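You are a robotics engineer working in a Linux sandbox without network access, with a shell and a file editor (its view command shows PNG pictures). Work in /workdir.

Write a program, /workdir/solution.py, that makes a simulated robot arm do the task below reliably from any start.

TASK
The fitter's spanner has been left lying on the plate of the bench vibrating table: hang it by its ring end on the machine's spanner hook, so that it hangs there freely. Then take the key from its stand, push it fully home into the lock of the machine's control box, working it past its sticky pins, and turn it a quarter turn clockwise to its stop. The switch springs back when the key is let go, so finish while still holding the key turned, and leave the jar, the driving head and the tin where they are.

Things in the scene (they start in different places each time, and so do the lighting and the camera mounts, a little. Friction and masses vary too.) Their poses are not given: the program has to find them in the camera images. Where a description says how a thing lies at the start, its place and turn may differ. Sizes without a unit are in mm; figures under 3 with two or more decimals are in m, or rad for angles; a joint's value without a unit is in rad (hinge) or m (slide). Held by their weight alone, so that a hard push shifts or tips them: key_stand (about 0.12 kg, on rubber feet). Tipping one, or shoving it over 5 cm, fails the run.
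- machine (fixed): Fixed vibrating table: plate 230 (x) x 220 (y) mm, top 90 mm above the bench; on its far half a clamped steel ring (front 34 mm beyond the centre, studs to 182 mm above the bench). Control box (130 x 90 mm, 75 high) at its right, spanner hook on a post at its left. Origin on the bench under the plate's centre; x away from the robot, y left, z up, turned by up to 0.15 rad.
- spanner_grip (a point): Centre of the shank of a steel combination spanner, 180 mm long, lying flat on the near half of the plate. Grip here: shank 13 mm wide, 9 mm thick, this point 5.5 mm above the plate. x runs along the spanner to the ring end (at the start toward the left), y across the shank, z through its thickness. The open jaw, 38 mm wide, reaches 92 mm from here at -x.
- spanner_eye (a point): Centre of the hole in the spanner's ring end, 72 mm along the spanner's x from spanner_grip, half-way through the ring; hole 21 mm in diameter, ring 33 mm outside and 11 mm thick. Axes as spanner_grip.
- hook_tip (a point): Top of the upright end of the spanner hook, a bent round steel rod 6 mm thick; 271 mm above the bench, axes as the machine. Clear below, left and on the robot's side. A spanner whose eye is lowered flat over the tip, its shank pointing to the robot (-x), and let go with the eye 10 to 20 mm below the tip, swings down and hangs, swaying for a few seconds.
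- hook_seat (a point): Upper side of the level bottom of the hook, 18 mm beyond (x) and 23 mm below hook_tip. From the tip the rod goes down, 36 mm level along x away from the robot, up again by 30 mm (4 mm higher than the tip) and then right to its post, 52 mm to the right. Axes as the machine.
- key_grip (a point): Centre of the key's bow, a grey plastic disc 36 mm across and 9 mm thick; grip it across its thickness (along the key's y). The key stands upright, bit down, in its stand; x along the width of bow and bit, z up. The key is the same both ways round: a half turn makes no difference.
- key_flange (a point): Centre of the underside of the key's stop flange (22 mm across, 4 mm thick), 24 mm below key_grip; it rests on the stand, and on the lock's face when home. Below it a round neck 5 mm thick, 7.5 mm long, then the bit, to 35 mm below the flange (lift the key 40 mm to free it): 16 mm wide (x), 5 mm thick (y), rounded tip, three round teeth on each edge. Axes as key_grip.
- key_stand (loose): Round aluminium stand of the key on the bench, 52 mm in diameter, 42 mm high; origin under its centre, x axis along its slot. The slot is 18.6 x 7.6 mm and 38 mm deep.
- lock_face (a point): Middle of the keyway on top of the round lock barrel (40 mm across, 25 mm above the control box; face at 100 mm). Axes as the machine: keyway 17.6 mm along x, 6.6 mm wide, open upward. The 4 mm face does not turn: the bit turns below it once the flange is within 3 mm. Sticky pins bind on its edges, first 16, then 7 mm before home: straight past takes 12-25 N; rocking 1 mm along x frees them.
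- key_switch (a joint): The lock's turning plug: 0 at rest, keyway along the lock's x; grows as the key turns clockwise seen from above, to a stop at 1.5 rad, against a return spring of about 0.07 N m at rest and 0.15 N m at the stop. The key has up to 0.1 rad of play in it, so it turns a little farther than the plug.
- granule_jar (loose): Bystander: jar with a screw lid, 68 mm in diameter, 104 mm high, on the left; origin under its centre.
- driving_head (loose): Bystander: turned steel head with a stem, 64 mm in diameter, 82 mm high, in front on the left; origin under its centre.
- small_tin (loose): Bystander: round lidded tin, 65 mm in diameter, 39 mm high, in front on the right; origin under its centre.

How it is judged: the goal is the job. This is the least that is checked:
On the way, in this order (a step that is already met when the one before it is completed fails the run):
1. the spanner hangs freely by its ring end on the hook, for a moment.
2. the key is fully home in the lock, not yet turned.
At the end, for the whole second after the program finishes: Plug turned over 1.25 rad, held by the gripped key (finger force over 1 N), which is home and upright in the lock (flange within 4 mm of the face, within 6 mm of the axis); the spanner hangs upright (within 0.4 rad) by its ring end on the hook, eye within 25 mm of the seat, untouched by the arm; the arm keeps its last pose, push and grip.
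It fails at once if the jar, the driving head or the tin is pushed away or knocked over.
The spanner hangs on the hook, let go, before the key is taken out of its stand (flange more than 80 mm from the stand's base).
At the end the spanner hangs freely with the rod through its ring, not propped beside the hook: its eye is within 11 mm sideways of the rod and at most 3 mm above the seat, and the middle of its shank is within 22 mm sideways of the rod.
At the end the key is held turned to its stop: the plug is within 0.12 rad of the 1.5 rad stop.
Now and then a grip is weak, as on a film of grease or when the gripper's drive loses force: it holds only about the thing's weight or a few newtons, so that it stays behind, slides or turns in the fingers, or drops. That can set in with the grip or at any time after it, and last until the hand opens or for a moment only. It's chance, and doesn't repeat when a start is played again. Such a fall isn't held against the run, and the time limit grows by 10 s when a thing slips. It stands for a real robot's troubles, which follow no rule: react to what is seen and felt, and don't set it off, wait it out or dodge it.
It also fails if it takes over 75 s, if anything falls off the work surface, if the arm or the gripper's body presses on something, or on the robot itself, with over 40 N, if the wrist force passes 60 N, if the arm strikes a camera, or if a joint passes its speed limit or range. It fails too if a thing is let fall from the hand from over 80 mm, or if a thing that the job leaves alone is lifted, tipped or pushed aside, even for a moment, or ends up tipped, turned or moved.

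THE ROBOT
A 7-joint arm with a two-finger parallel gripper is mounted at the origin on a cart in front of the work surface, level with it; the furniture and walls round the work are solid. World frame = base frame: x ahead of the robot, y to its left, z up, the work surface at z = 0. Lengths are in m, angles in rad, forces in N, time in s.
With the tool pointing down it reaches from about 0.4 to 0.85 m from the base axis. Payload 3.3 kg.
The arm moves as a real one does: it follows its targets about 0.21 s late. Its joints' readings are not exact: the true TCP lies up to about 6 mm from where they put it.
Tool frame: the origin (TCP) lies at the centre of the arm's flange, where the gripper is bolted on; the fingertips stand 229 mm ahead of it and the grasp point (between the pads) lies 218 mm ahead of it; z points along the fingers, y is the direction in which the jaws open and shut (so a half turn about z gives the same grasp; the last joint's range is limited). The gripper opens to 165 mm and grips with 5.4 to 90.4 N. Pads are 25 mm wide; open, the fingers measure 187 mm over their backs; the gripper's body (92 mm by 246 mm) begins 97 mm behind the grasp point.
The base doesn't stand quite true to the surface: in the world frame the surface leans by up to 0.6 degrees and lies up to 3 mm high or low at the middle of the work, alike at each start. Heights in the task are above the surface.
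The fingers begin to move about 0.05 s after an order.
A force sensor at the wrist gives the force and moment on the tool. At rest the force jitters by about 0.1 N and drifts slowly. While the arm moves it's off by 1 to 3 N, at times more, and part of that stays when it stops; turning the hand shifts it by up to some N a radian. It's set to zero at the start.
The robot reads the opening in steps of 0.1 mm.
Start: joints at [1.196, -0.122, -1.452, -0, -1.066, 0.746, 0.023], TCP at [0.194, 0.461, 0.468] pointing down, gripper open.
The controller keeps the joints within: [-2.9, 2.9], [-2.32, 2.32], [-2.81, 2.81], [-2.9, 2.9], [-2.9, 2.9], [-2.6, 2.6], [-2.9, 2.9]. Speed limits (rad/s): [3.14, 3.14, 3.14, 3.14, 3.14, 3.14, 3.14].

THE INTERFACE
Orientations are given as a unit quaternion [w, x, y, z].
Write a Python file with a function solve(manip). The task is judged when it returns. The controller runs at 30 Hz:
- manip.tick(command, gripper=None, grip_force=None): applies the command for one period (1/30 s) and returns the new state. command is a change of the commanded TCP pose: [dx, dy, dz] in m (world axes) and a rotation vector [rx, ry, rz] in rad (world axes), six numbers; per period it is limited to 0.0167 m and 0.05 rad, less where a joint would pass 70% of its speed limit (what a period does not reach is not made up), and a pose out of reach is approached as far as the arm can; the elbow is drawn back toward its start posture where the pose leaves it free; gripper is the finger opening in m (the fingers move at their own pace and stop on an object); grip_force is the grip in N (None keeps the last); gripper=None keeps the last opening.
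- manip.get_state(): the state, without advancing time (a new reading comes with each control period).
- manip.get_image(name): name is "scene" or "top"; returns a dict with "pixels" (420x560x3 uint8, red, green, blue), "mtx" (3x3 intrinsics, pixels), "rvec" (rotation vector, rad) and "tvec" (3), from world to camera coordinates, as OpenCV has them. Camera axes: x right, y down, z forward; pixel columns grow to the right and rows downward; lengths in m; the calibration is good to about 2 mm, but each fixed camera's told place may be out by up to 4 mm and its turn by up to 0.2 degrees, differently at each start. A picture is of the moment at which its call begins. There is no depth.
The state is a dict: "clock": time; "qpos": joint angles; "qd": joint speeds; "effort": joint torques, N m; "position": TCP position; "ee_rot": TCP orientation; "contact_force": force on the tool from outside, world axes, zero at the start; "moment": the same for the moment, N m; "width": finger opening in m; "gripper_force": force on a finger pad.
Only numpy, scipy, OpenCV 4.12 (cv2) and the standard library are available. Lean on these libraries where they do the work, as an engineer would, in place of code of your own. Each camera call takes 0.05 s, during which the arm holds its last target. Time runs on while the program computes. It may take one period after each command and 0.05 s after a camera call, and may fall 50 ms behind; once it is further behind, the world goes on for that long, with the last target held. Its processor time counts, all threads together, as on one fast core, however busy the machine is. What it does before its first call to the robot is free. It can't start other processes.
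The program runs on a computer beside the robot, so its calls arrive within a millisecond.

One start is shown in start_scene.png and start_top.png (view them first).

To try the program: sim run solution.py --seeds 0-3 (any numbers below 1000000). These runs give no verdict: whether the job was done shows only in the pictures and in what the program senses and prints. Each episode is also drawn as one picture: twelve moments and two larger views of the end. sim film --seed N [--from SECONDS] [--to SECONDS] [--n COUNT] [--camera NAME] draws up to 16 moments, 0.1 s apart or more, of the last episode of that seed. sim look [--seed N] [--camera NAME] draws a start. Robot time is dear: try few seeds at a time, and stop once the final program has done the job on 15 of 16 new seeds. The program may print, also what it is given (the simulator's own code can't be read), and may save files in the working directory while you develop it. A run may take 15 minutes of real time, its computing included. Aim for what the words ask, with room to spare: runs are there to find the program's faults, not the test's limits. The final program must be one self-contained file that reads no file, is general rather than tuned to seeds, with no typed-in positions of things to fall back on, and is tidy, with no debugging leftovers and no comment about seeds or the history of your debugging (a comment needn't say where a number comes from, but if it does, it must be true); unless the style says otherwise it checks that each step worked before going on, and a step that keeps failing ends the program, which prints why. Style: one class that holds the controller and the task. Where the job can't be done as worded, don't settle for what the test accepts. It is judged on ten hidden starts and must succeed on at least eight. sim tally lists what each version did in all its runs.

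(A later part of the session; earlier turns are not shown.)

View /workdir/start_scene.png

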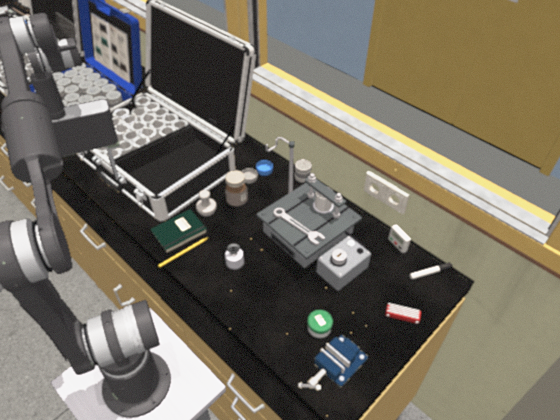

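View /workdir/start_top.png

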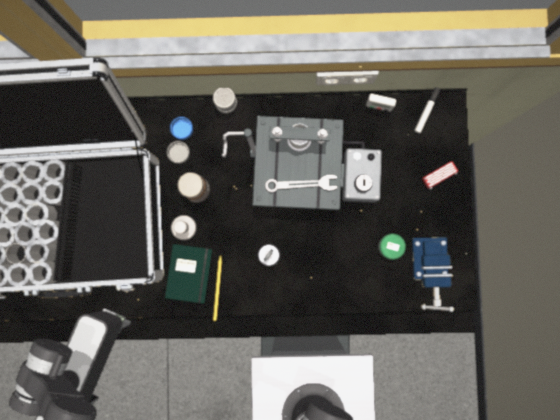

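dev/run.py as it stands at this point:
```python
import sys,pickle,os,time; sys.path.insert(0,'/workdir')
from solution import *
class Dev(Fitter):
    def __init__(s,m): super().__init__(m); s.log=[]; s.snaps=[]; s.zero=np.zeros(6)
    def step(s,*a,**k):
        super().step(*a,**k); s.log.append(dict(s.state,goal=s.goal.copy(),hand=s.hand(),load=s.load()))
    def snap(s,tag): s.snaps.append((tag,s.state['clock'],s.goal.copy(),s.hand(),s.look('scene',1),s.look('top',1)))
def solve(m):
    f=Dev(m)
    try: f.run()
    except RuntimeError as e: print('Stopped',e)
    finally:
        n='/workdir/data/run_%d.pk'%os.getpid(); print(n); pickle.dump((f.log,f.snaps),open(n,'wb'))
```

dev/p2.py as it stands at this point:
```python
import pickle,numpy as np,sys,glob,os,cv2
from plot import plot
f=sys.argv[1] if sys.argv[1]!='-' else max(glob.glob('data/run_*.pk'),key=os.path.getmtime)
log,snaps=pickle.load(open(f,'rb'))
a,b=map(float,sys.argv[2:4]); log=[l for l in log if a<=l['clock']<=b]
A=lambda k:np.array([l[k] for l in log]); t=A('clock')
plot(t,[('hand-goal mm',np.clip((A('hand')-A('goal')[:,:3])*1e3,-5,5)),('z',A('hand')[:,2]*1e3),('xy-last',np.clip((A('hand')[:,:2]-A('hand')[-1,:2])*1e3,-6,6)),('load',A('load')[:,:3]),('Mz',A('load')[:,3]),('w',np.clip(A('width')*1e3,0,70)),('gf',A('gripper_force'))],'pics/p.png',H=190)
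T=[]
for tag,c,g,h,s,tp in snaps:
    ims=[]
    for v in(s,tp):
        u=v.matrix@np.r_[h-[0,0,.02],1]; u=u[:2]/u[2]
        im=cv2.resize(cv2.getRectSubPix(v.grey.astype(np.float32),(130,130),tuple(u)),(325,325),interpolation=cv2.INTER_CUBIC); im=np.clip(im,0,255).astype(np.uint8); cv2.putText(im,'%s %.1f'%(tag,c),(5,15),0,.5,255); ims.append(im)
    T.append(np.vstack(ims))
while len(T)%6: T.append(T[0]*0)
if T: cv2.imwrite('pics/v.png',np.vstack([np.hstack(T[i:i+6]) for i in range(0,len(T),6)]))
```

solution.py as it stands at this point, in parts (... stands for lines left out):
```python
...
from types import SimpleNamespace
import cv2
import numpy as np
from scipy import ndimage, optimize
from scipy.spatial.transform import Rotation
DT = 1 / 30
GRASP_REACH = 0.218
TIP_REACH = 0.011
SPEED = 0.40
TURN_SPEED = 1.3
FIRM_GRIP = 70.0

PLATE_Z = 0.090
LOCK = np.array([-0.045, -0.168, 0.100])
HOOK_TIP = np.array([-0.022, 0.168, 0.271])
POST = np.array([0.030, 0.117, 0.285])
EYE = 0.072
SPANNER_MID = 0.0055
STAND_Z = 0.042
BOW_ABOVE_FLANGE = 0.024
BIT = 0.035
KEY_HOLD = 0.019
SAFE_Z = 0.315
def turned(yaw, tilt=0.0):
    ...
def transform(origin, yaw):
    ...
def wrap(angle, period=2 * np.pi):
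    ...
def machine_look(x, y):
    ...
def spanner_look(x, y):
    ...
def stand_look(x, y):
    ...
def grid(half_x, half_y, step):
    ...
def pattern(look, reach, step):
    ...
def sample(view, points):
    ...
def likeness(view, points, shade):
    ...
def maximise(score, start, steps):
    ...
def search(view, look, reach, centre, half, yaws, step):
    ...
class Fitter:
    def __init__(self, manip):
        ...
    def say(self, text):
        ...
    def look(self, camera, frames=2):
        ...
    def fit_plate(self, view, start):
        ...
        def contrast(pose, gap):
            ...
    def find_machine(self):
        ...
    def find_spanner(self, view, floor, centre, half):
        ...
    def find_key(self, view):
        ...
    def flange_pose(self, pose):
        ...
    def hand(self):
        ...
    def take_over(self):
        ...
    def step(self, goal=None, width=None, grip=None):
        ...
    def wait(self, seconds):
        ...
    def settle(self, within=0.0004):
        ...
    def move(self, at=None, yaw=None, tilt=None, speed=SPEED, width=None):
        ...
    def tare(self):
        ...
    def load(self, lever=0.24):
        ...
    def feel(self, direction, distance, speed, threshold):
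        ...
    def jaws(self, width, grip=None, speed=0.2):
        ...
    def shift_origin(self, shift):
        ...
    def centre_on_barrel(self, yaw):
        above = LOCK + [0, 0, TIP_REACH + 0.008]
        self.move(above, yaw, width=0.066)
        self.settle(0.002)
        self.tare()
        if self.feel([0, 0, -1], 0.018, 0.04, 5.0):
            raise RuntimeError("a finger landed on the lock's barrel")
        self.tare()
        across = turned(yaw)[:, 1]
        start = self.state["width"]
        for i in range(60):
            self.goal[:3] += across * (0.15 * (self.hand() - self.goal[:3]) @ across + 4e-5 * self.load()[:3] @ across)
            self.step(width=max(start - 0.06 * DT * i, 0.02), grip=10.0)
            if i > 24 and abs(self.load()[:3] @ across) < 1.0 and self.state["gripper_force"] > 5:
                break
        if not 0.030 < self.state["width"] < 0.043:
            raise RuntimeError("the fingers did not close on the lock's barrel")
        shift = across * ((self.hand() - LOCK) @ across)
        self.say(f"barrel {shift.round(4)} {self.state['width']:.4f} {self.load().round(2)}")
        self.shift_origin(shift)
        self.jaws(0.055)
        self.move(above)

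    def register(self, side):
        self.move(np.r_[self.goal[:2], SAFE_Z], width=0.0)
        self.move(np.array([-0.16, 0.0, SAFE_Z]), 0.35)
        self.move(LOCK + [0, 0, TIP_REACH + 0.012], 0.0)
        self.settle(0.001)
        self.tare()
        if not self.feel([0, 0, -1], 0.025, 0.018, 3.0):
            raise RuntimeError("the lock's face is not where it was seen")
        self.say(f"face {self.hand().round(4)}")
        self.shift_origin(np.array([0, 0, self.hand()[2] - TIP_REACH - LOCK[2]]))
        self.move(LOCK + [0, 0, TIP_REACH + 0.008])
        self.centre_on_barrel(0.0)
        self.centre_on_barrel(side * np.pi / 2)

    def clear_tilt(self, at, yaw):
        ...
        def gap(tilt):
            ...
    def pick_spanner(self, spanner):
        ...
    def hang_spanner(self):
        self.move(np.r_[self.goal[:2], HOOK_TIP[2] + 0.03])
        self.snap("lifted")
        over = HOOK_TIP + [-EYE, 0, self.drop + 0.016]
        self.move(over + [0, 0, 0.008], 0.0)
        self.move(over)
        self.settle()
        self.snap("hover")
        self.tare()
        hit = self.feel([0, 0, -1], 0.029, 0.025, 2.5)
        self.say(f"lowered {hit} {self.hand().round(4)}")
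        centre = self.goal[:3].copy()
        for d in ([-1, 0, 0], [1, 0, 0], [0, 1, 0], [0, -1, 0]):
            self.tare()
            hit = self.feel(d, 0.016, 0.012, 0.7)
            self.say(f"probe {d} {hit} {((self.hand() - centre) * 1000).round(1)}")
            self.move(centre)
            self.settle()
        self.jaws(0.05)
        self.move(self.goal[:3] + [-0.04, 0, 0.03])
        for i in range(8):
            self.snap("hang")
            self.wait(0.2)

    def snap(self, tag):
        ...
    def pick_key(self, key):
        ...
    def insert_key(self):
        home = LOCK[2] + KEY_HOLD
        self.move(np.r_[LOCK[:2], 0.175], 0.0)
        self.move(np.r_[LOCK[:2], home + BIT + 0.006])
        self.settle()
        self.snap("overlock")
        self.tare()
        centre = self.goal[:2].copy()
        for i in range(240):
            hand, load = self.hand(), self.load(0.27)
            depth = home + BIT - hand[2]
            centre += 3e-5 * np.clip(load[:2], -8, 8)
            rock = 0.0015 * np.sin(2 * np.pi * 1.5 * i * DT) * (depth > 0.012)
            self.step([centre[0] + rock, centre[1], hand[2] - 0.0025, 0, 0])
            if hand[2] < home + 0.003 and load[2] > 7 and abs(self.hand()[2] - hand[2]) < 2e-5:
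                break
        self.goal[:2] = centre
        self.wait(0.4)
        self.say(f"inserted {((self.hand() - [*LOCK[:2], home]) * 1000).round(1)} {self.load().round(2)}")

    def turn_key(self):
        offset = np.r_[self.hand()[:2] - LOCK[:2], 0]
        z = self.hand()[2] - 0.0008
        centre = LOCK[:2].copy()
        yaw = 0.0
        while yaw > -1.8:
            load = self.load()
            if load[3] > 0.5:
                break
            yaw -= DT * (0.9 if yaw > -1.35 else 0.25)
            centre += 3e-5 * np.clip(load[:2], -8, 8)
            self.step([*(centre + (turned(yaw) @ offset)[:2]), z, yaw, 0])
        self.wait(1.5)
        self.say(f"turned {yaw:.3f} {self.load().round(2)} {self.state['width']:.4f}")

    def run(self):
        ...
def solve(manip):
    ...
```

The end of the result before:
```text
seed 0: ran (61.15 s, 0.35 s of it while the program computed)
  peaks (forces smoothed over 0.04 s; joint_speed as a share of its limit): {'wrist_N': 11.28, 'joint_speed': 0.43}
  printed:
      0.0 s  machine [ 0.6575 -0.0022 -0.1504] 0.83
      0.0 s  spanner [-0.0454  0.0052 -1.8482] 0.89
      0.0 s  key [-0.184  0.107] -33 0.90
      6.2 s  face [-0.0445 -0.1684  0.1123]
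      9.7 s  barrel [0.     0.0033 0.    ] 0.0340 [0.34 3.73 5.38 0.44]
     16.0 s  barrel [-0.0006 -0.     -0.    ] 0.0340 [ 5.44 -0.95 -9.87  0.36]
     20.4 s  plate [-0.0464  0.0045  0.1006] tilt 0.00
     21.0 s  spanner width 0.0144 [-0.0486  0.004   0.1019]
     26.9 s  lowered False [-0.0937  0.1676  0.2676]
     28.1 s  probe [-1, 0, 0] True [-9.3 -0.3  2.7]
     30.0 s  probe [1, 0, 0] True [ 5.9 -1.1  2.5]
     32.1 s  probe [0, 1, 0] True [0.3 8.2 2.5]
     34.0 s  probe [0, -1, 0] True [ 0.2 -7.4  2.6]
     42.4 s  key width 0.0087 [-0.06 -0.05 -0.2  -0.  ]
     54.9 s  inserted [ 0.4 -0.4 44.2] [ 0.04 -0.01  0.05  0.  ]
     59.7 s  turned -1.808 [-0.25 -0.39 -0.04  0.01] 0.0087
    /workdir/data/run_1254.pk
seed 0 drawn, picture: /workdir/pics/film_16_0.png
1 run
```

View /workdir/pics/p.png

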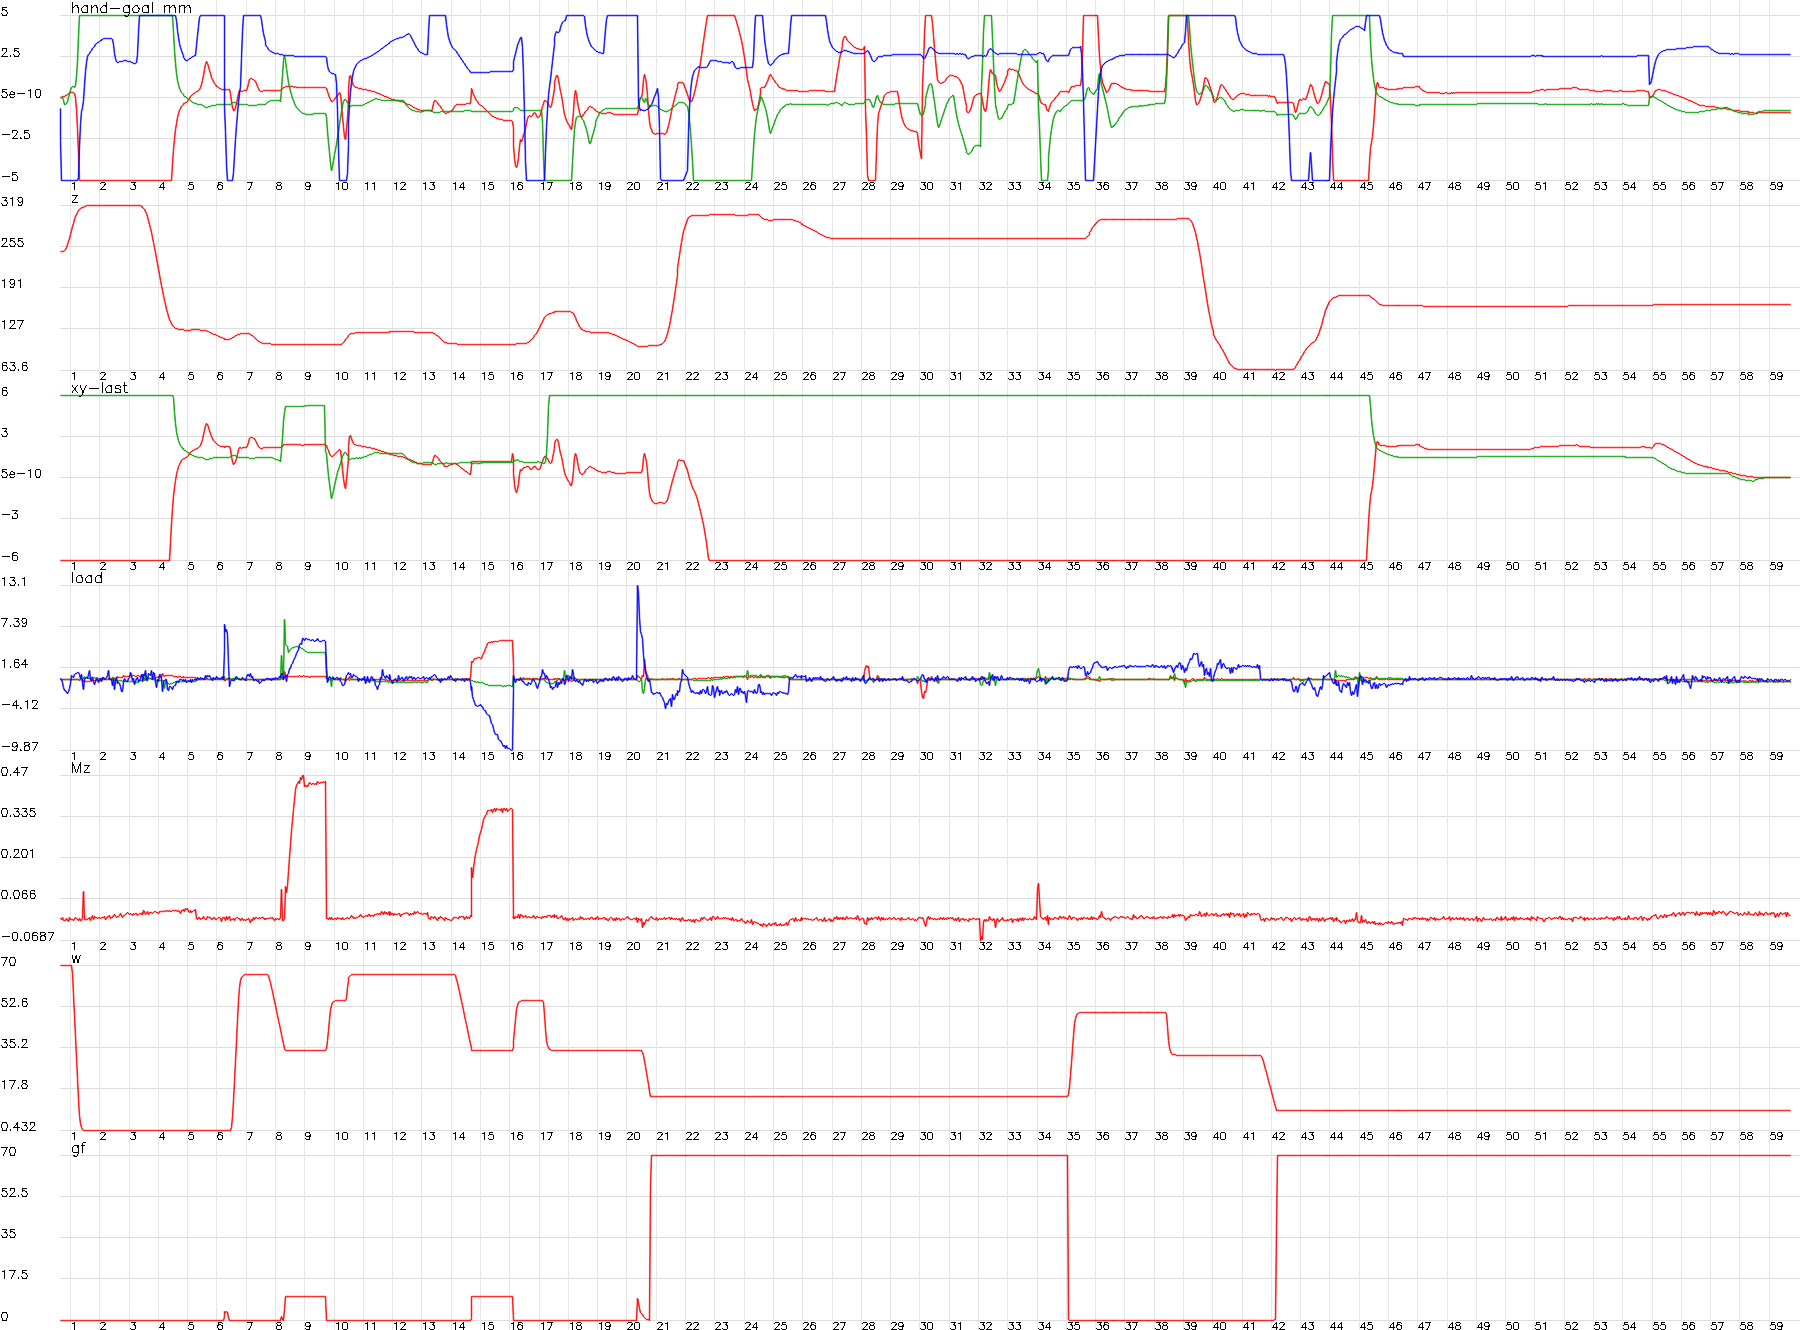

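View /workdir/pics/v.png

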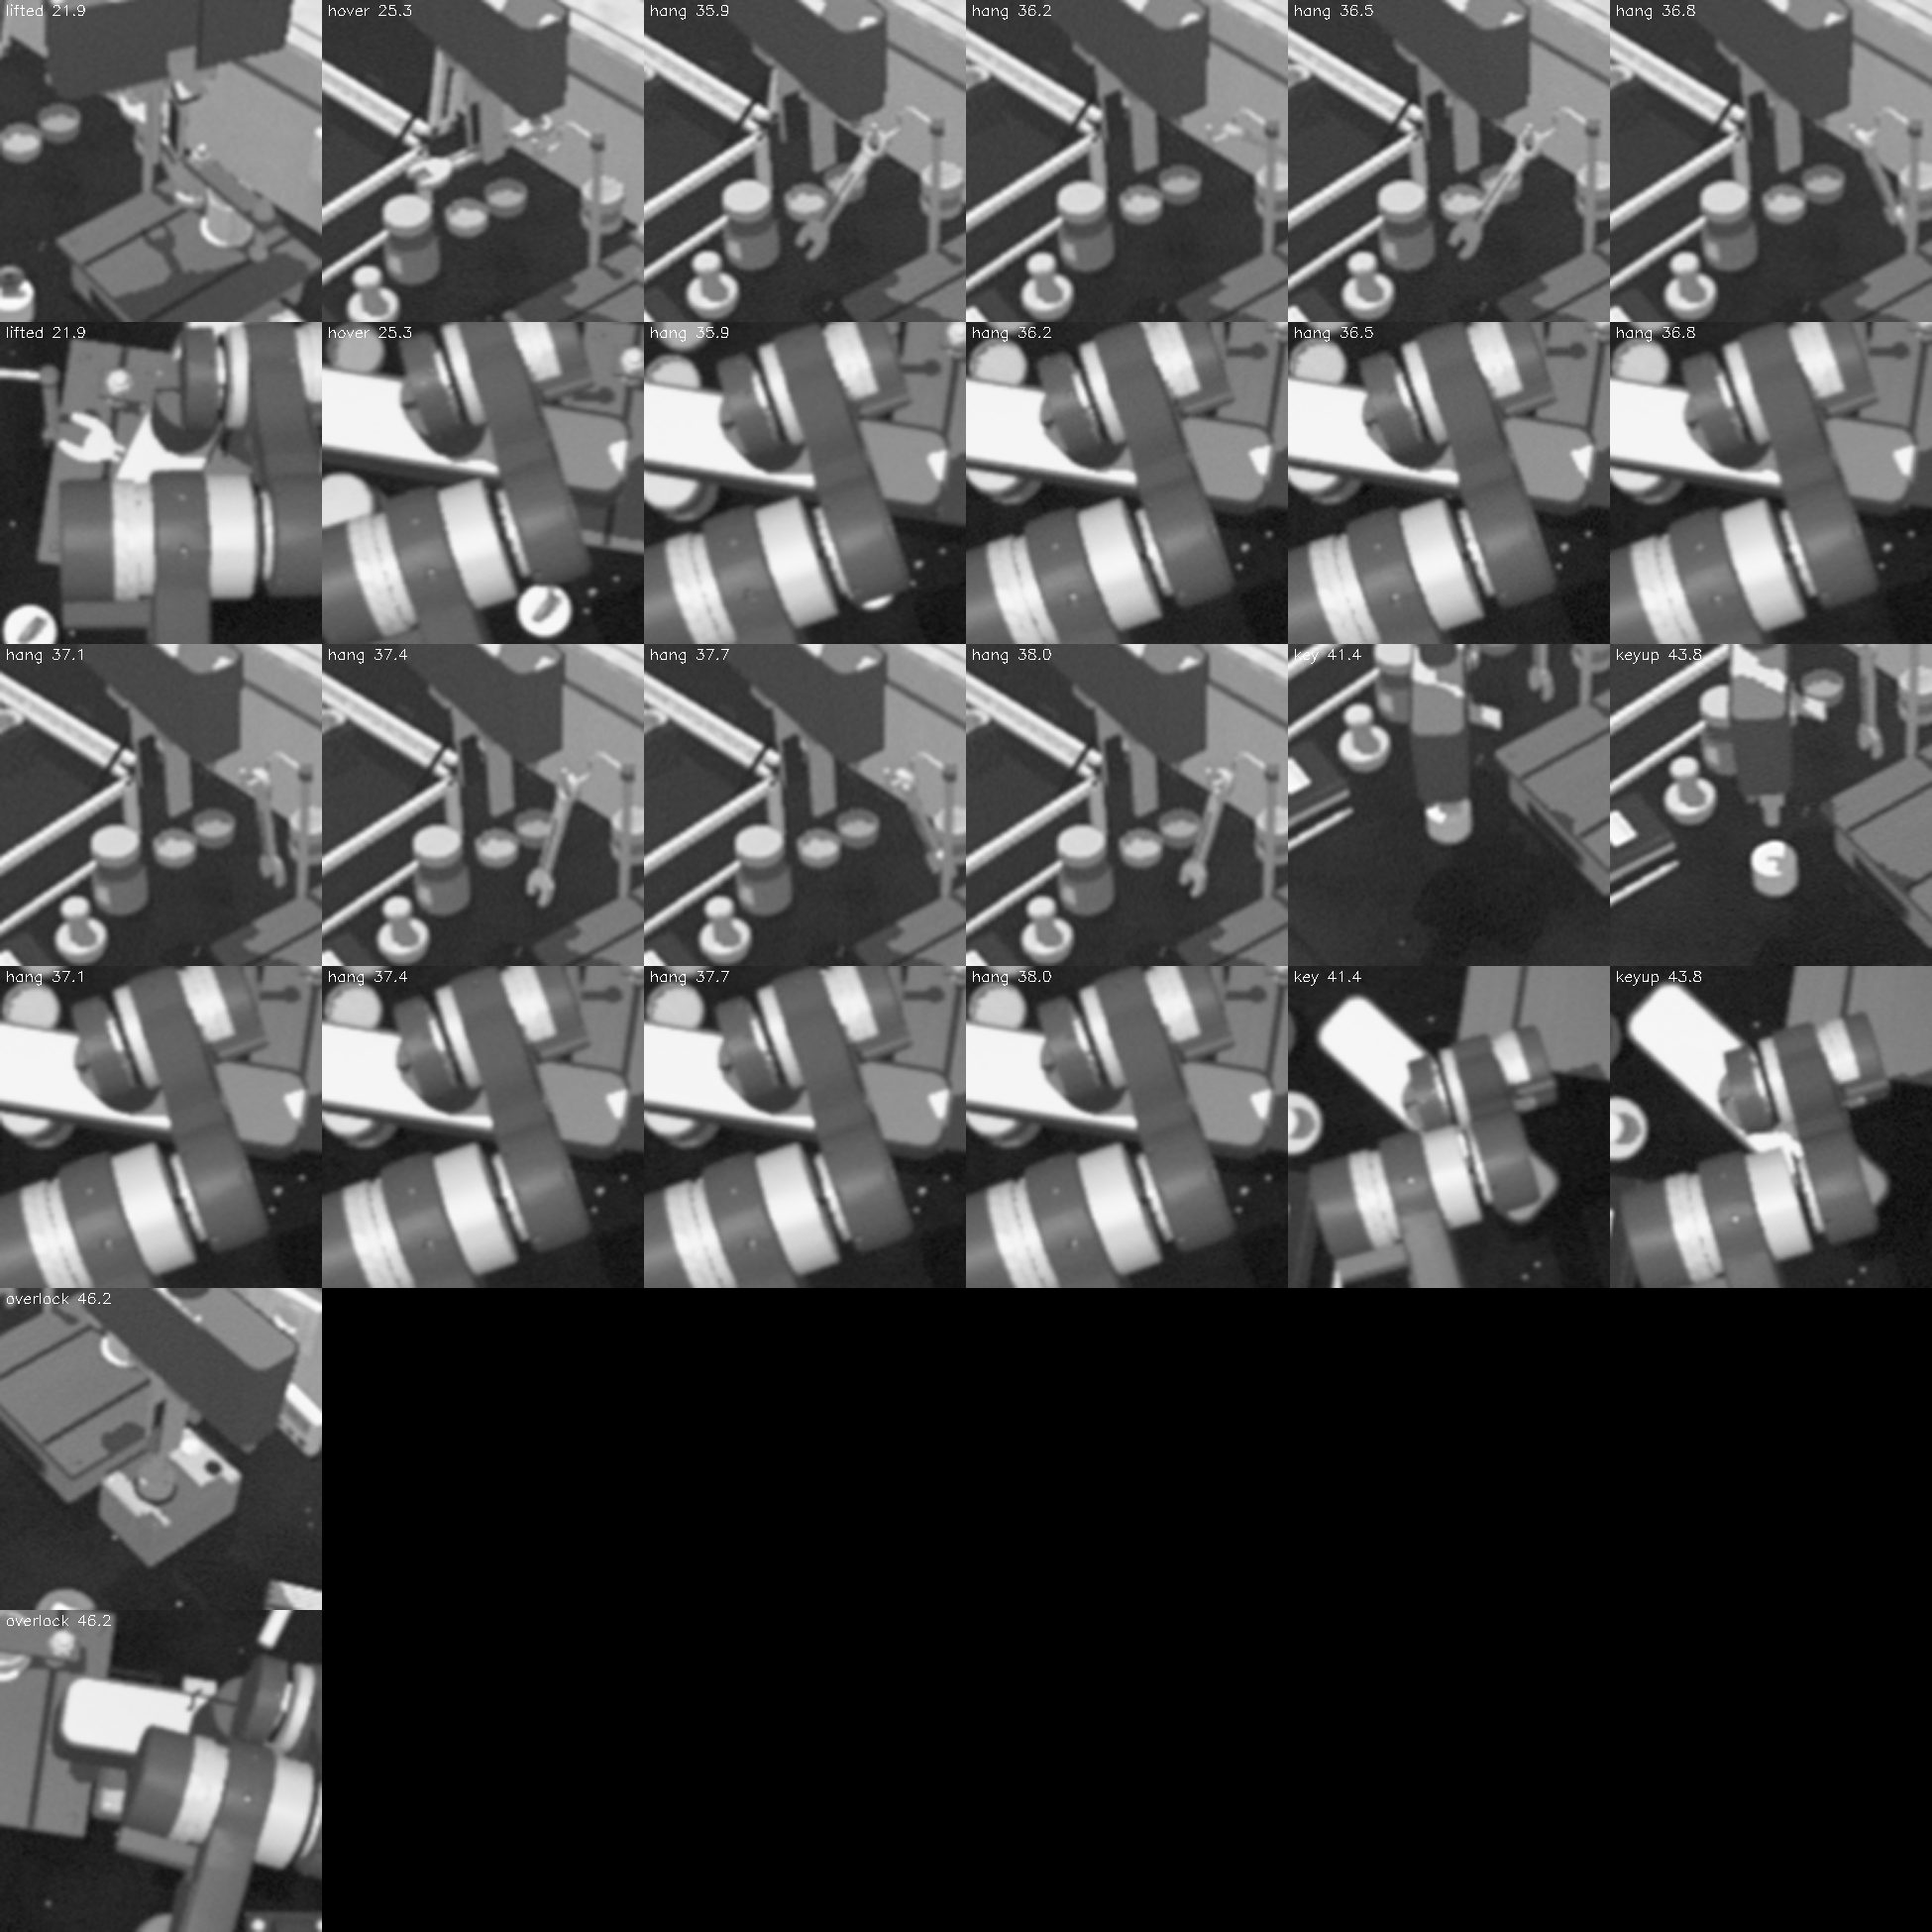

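```bash
cd /workdir; python3 - <<'E'
s=open('solution.py').read()
s=s.replace('''        self.move(LOCK + [0, 0, TIP_REACH + 0.012], 0.0)
        self.settle(0.001)
        self.tare()
''','''        self.move(LOCK + [0, 0, TIP_REACH + 0.010], 0.0)
        self.wait(0.7)
        self.tare()
        self.sent = self.state["position"], Rotation.from_quat(self.state["ee_rot"], scalar_first=True)
        self.wait(0.3)
''')
s=s.replace('''            if i > 24 and abs(self.load()[:3] @ across) < 1.0 and self.state["gripper_force"] > 5:
                break''','''            held = held + 1 if self.state["gripper_force"] > 9 and self.state["width"] < 0.043 else 0
            if held > 6:
                break''').replace('''        for i in range(60):
            self.goal[:3] +=''','''        held = 0
        for i in range(60):
            self.goal[:3] +=''')
s=s.replace('''        for i in range(8):
            self.snap("hang")
            self.wait(0.2)
''','''        self.snap("hang")
''')
open('solution.py','w').write(s)
E
sim run dev/run.py --seeds 1-3 --film; python3 dev/p2.py - 40 99
```

View /workdir/pics/p.png

```text
seed 1: ran (51.7 s, 0.2 s of it while the program computed)
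  peaks (forces smoothed over 0.04 s; joint_speed as a share of its limit): {'wrist_N': 13.27, 'joint_speed': 0.47}
  printed:
      0.0 s  machine [0.647  0.0701 0.1328] 0.85
      0.0 s  spanner [-0.0476  0.0109  1.6663] 0.89
      0.0 s  key [-0.1636 -0.1099] 16 0.90
      6.1 s  face [-0.0449 -0.1684  0.1122]
      8.6 s  barrel [-0.     -0.0009 -0.    ] 0.0340 [-0.05  0.17  0.7   0.02]
     13.1 s  barrel [ 0.0043 -0.     -0.    ] 0.0340 [ 4.36 -1.22  3.28  0.15]
     17.1 s  plate [-0.0476  0.0106  0.1003] tilt 0.00
     17.7 s  spanner width 0.0143 [-0.0454  0.0107  0.1002]
     23.4 s  lowered False [-0.0942  0.1678  0.2648]
     24.7 s  probe [-1, 0, 0] True [-10.4  -0.2  -0.1]
     26.6 s  probe [1, 0, 0] True [ 4.7 -0.7 -0.2]
     28.6 s  probe [0, 1, 0] True [-0.4  9.7 -0.3]
     30.4 s  probe [0, -1, 0] True [-0.4 -6.1 -0.2]
     36.6 s  key width 0.0087 [-0.08  0.09  0.4  -0.  ]
     48.3 s  inserted [ 0.7 -0.1 16.8] [ 0.    0.11 13.21  0.02]
     50.4 s  turned -0.510 [-0.32 -0.69  9.22  0.61] 0.0087
    /workdir/data/run_1301.pk
seed 2: ran (51.18 s, 0.21 s of it while the program computed)
  peaks (forces smoothed over 0.04 s; joint_speed as a share of its limit): {'wrist_N': 15.26, 'joint_speed': 0.48}
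  printed:
      0.0 s  machine [ 0.6435  0.0015 -0.125 ] 0.83
      0.0 s  spanner [-0.0545  0.009   1.2624] 0.89
      0.0 s  key [-0.2142  0.0549] 7 0.87
      6.3 s  face [-0.0447 -0.1682  0.1122]
      8.8 s  barrel [0.     0.0025 0.    ] 0.0340 [0.11 1.82 1.63 0.35]
     13.2 s  barrel [-0.0018  0.      0.    ] 0.0341 [-3.9   0.77  7.92  0.06]
     17.0 s  plate [-0.0545  0.0087  0.1005] tilt 0.00
     17.7 s  spanner width 0.0144 [-0.0536  0.0091  0.1004]
     22.9 s  lowered False [-0.094   0.1679  0.2649]
     23.9 s  probe [-1, 0, 0] True [-8. -0.  0.]
     25.6 s  probe [1, 0, 0] True [ 7.2 -0.8 -0.1]
     27.8 s  probe [0, 1, 0] True [-0.2  9.3 -0.1]
     29.7 s  probe [0, -1, 0] True [-0.3 -6.3 -0. ]
     35.3 s  key width 0.0087 [-0.06 -0.02  0.32  0.  ]
     45.3 s  inserted [ 1.6 -0.6  1.5] [-1.1  -1.08 12.45  0.  ]
     49.9 s  turned -1.733 [-0.14 -0.75  9.27  0.87] 0.0087
    /workdir/data/run_1302.pk
seed 3: ran (50.92 s, 0.22 s of it while the program computed)
  peaks (forces smoothed over 0.04 s; joint_speed as a share of its limit): {'wrist_N': 14.33, 'joint_speed': 0.49}
  printed:
      0.0 s  machine [ 0.633  -0.0096  0.023 ] 0.84
      0.0 s  spanner [-0.0631 -0.002   1.3377] 0.90
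      0.0 s  key [-0.1768  0.0385] -3 0.92
      6.3 s  face [-0.0449 -0.1684  0.1123]
      8.8 s  barrel [0.     0.0076 0.    ] 0.0340 [-0.74  2.54  6.72  0.17]
     13.2 s  barrel [ 0.0021 -0.     -0.    ] 0.0340 [ 1.91 -0.7   5.24  0.13]
     17.2 s  plate [-0.0631 -0.0024  0.1004] tilt 0.00
     17.9 s  spanner width 0.0144 [-0.062  -0.0022  0.1002]
     23.2 s  lowered False [-0.0942  0.1678  0.2648]
     24.3 s  probe [-1, 0, 0] True [-8.9 -0.2 -0.1]
     26.3 s  probe [1, 0, 0] True [ 6.2 -0.7 -0.2]
     28.1 s  probe [0, 1, 0] True [-0.4  9.7 -0.3]
     30.0 s  probe [0, -1, 0] True [-0.5 -6.  -0.1]
     35.8 s  key width 0.0087 [-0.08  0.11  0.49  0.  ]
     45.1 s  inserted [0.6 0.  1.2] [-5.200e-01  2.000e-01  1.041e+01 -1.000e-02]
     49.6 s  turned -1.733 [-0.32 -0.62  9.38  0.89] 0.0087
    /workdir/data/run_1303.pk
seed 1 drawn, picture: /workdir/pics/film_19_1.png
seed 2 drawn, picture: /workdir/pics/film_19_2.png
seed 3 drawn, picture: /workdir/pics/film_19_3.png
3 run
```

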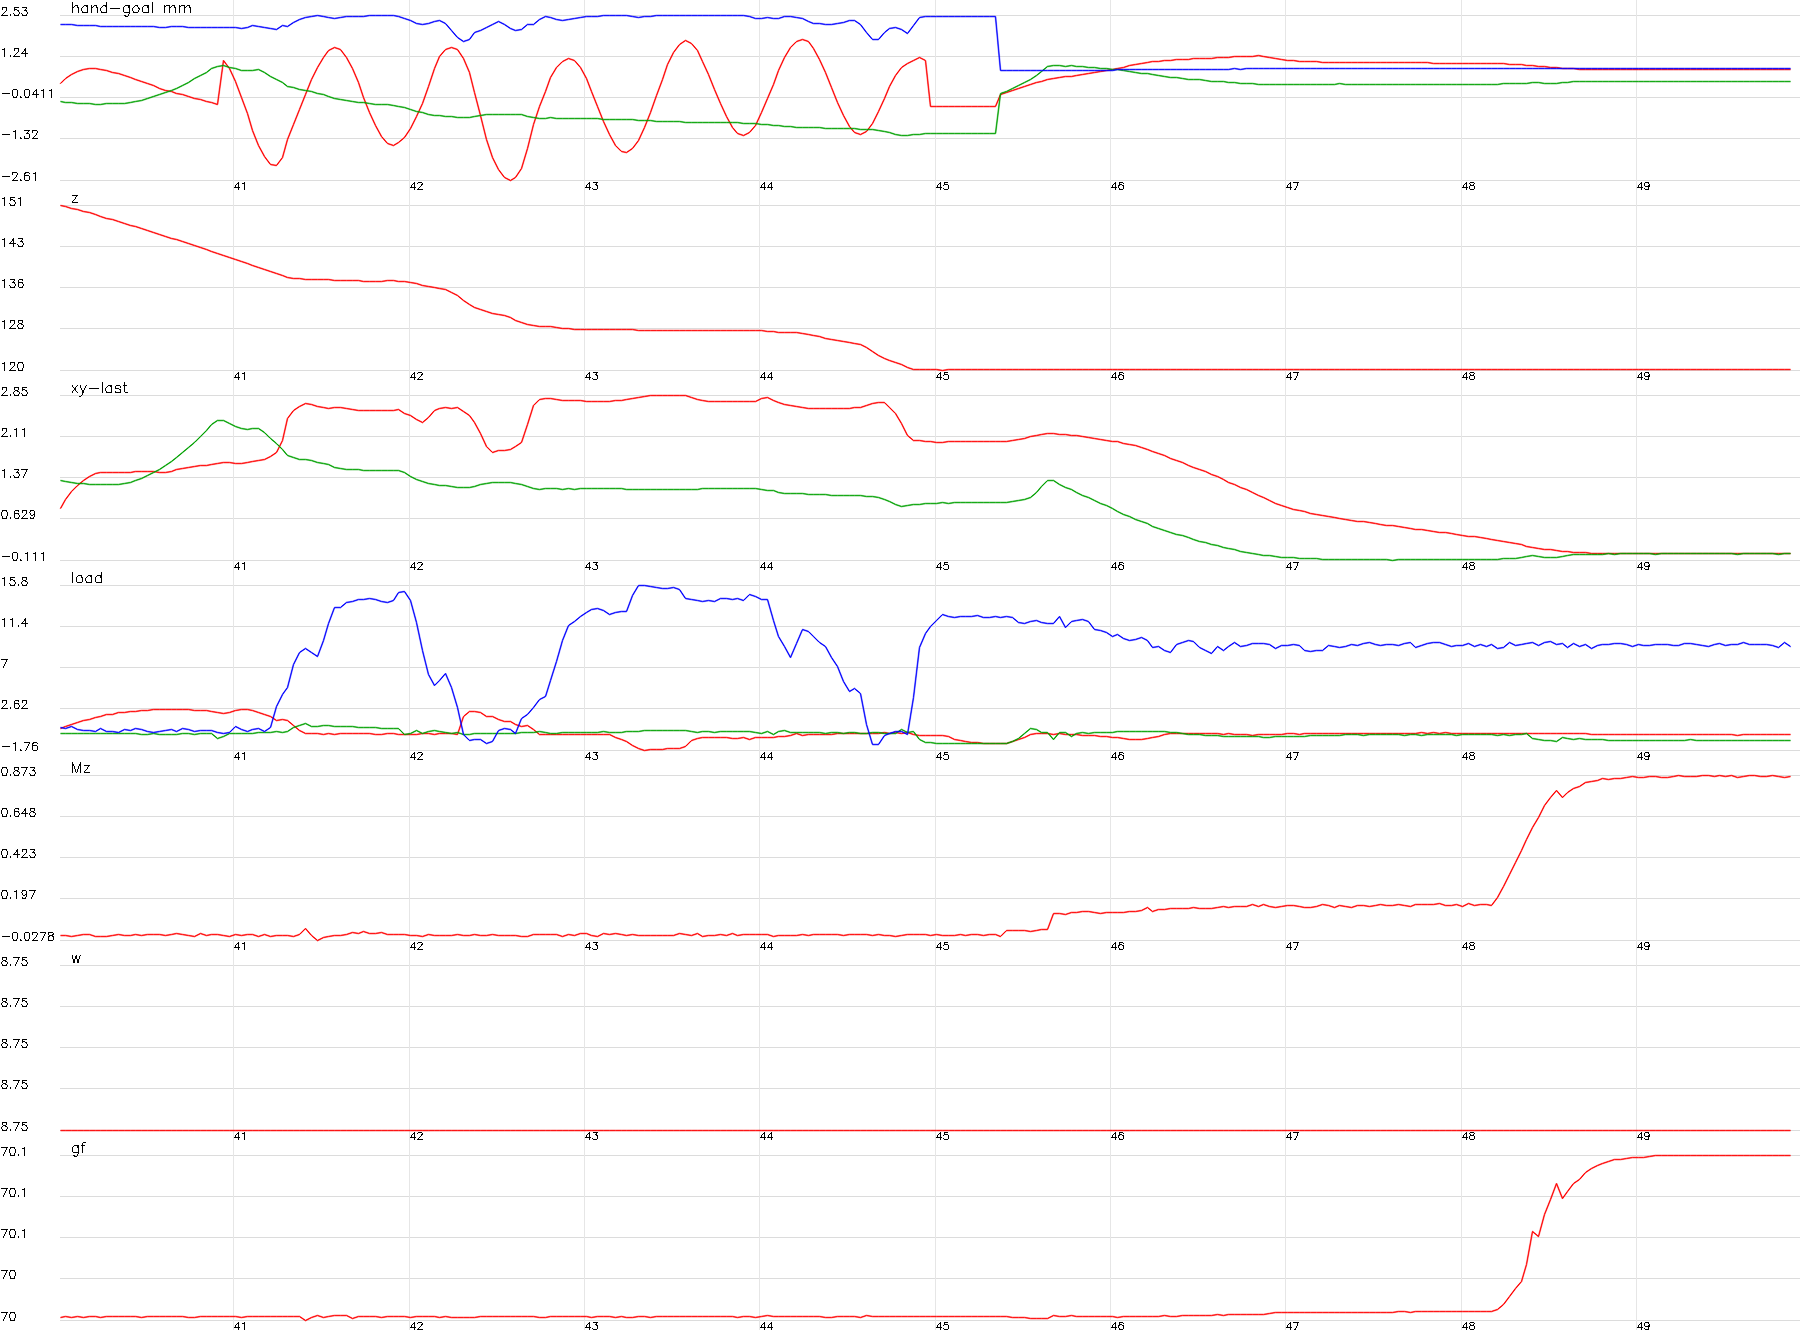

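```bash
cd /workdir; python3 - <<'E'
s=open('solution.py').read()
s=s.replace("HOOK_TIP = np.array([-0.022, 0.168, 0.271])","HOOK_TIP = np.array([-0.0235, 0.1695, 0.271])")
a=s.index("        centre = self.goal[:2].copy()\n        for i in range(240)"); b=s.index("        self.goal[:2] = centre\n")
s=s[:a]+'''        centre = self.goal[:2].copy()
        rock, way = 0.0, 1
        for i in range(300):
            hand, load = self.hand(), self.load(0.27)
            depth = home + BIT - hand[2]
            centre += 3e-5 * np.clip(load[:2], -8, 8)
            if depth > 0.012 and load[2] > 3:
                if way * load[0] < -4 or way * rock > 0.005:
                    way = -way
                rock += way * 0.02 * DT
            else:
                rock *= 0.85
            self.step([centre[0] + rock, centre[1], hand[2] - (0.0018 if load[2] > 3 else 0.0028), 0, 0])
            if hand[2] < home + 0.004 and load[2] > 5 and abs(self.hand()[2] - hand[2]) < 2e-5:
                break
'''+s[b:]
s=s.replace("load[3] > 0.5","load[3] > 0.35").replace("(0.9 if yaw > -1.35 else 0.25)","(0.9 if yaw > -1.5 else 0.25)")
s=s.replace("for d in ([-1, 0, 0], [1, 0, 0], [0, 1, 0], [0, -1, 0]):","for d in ([-1, 0, 0],):")
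open('solution.py','w').write(s)
E
sim run dev/run.py --seeds 1; python3 dev/p2.py - 32 99
```

View /workdir/pics/p.png

View /workdir/pics/film_19_2.png

```text
seed 1: ran (47.78 s, 0.18 s of it while the program computed)
  peaks (forces smoothed over 0.04 s; joint_speed as a share of its limit): {'wrist_N': 14.1, 'joint_speed': 0.47}
  printed:
      0.0 s  machine [0.647  0.0701 0.1328] 0.85
      0.0 s  spanner [-0.0476  0.0109  1.6663] 0.89
      0.0 s  key [-0.1636 -0.1099] 16 0.90
      6.1 s  face [-0.0449 -0.1684  0.1122]
      8.6 s  barrel [-0.     -0.0009 -0.    ] 0.0340 [-0.06  0.16  0.85  0.03]
     13.1 s  barrel [ 0.0043 -0.     -0.    ] 0.0340 [ 4.34 -1.31  3.3   0.16]
     17.1 s  plate [-0.0476  0.0106  0.1003] tilt 0.00
     17.8 s  spanner width 0.0143 [-0.0453  0.0107  0.1002]
     23.4 s  lowered False [-0.0957  0.1693  0.2648]
     24.6 s  probe [-1, 0, 0] True [-8.9 -0.2 -0.1]
     30.8 s  key width 0.0087 [-0.07  0.07  0.63 -0.  ]
     44.5 s  inserted [0.9 0.5 7.8] [1.000e-01 1.000e-01 1.219e+01 1.000e-02]
     46.5 s  turned -0.420 [ 0.74 -1.06 10.86  0.53] 0.0087
    /workdir/data/run_1375.pk
seed 1 drawn, picture: /workdir/pics/film_20_1.png
1 run
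```

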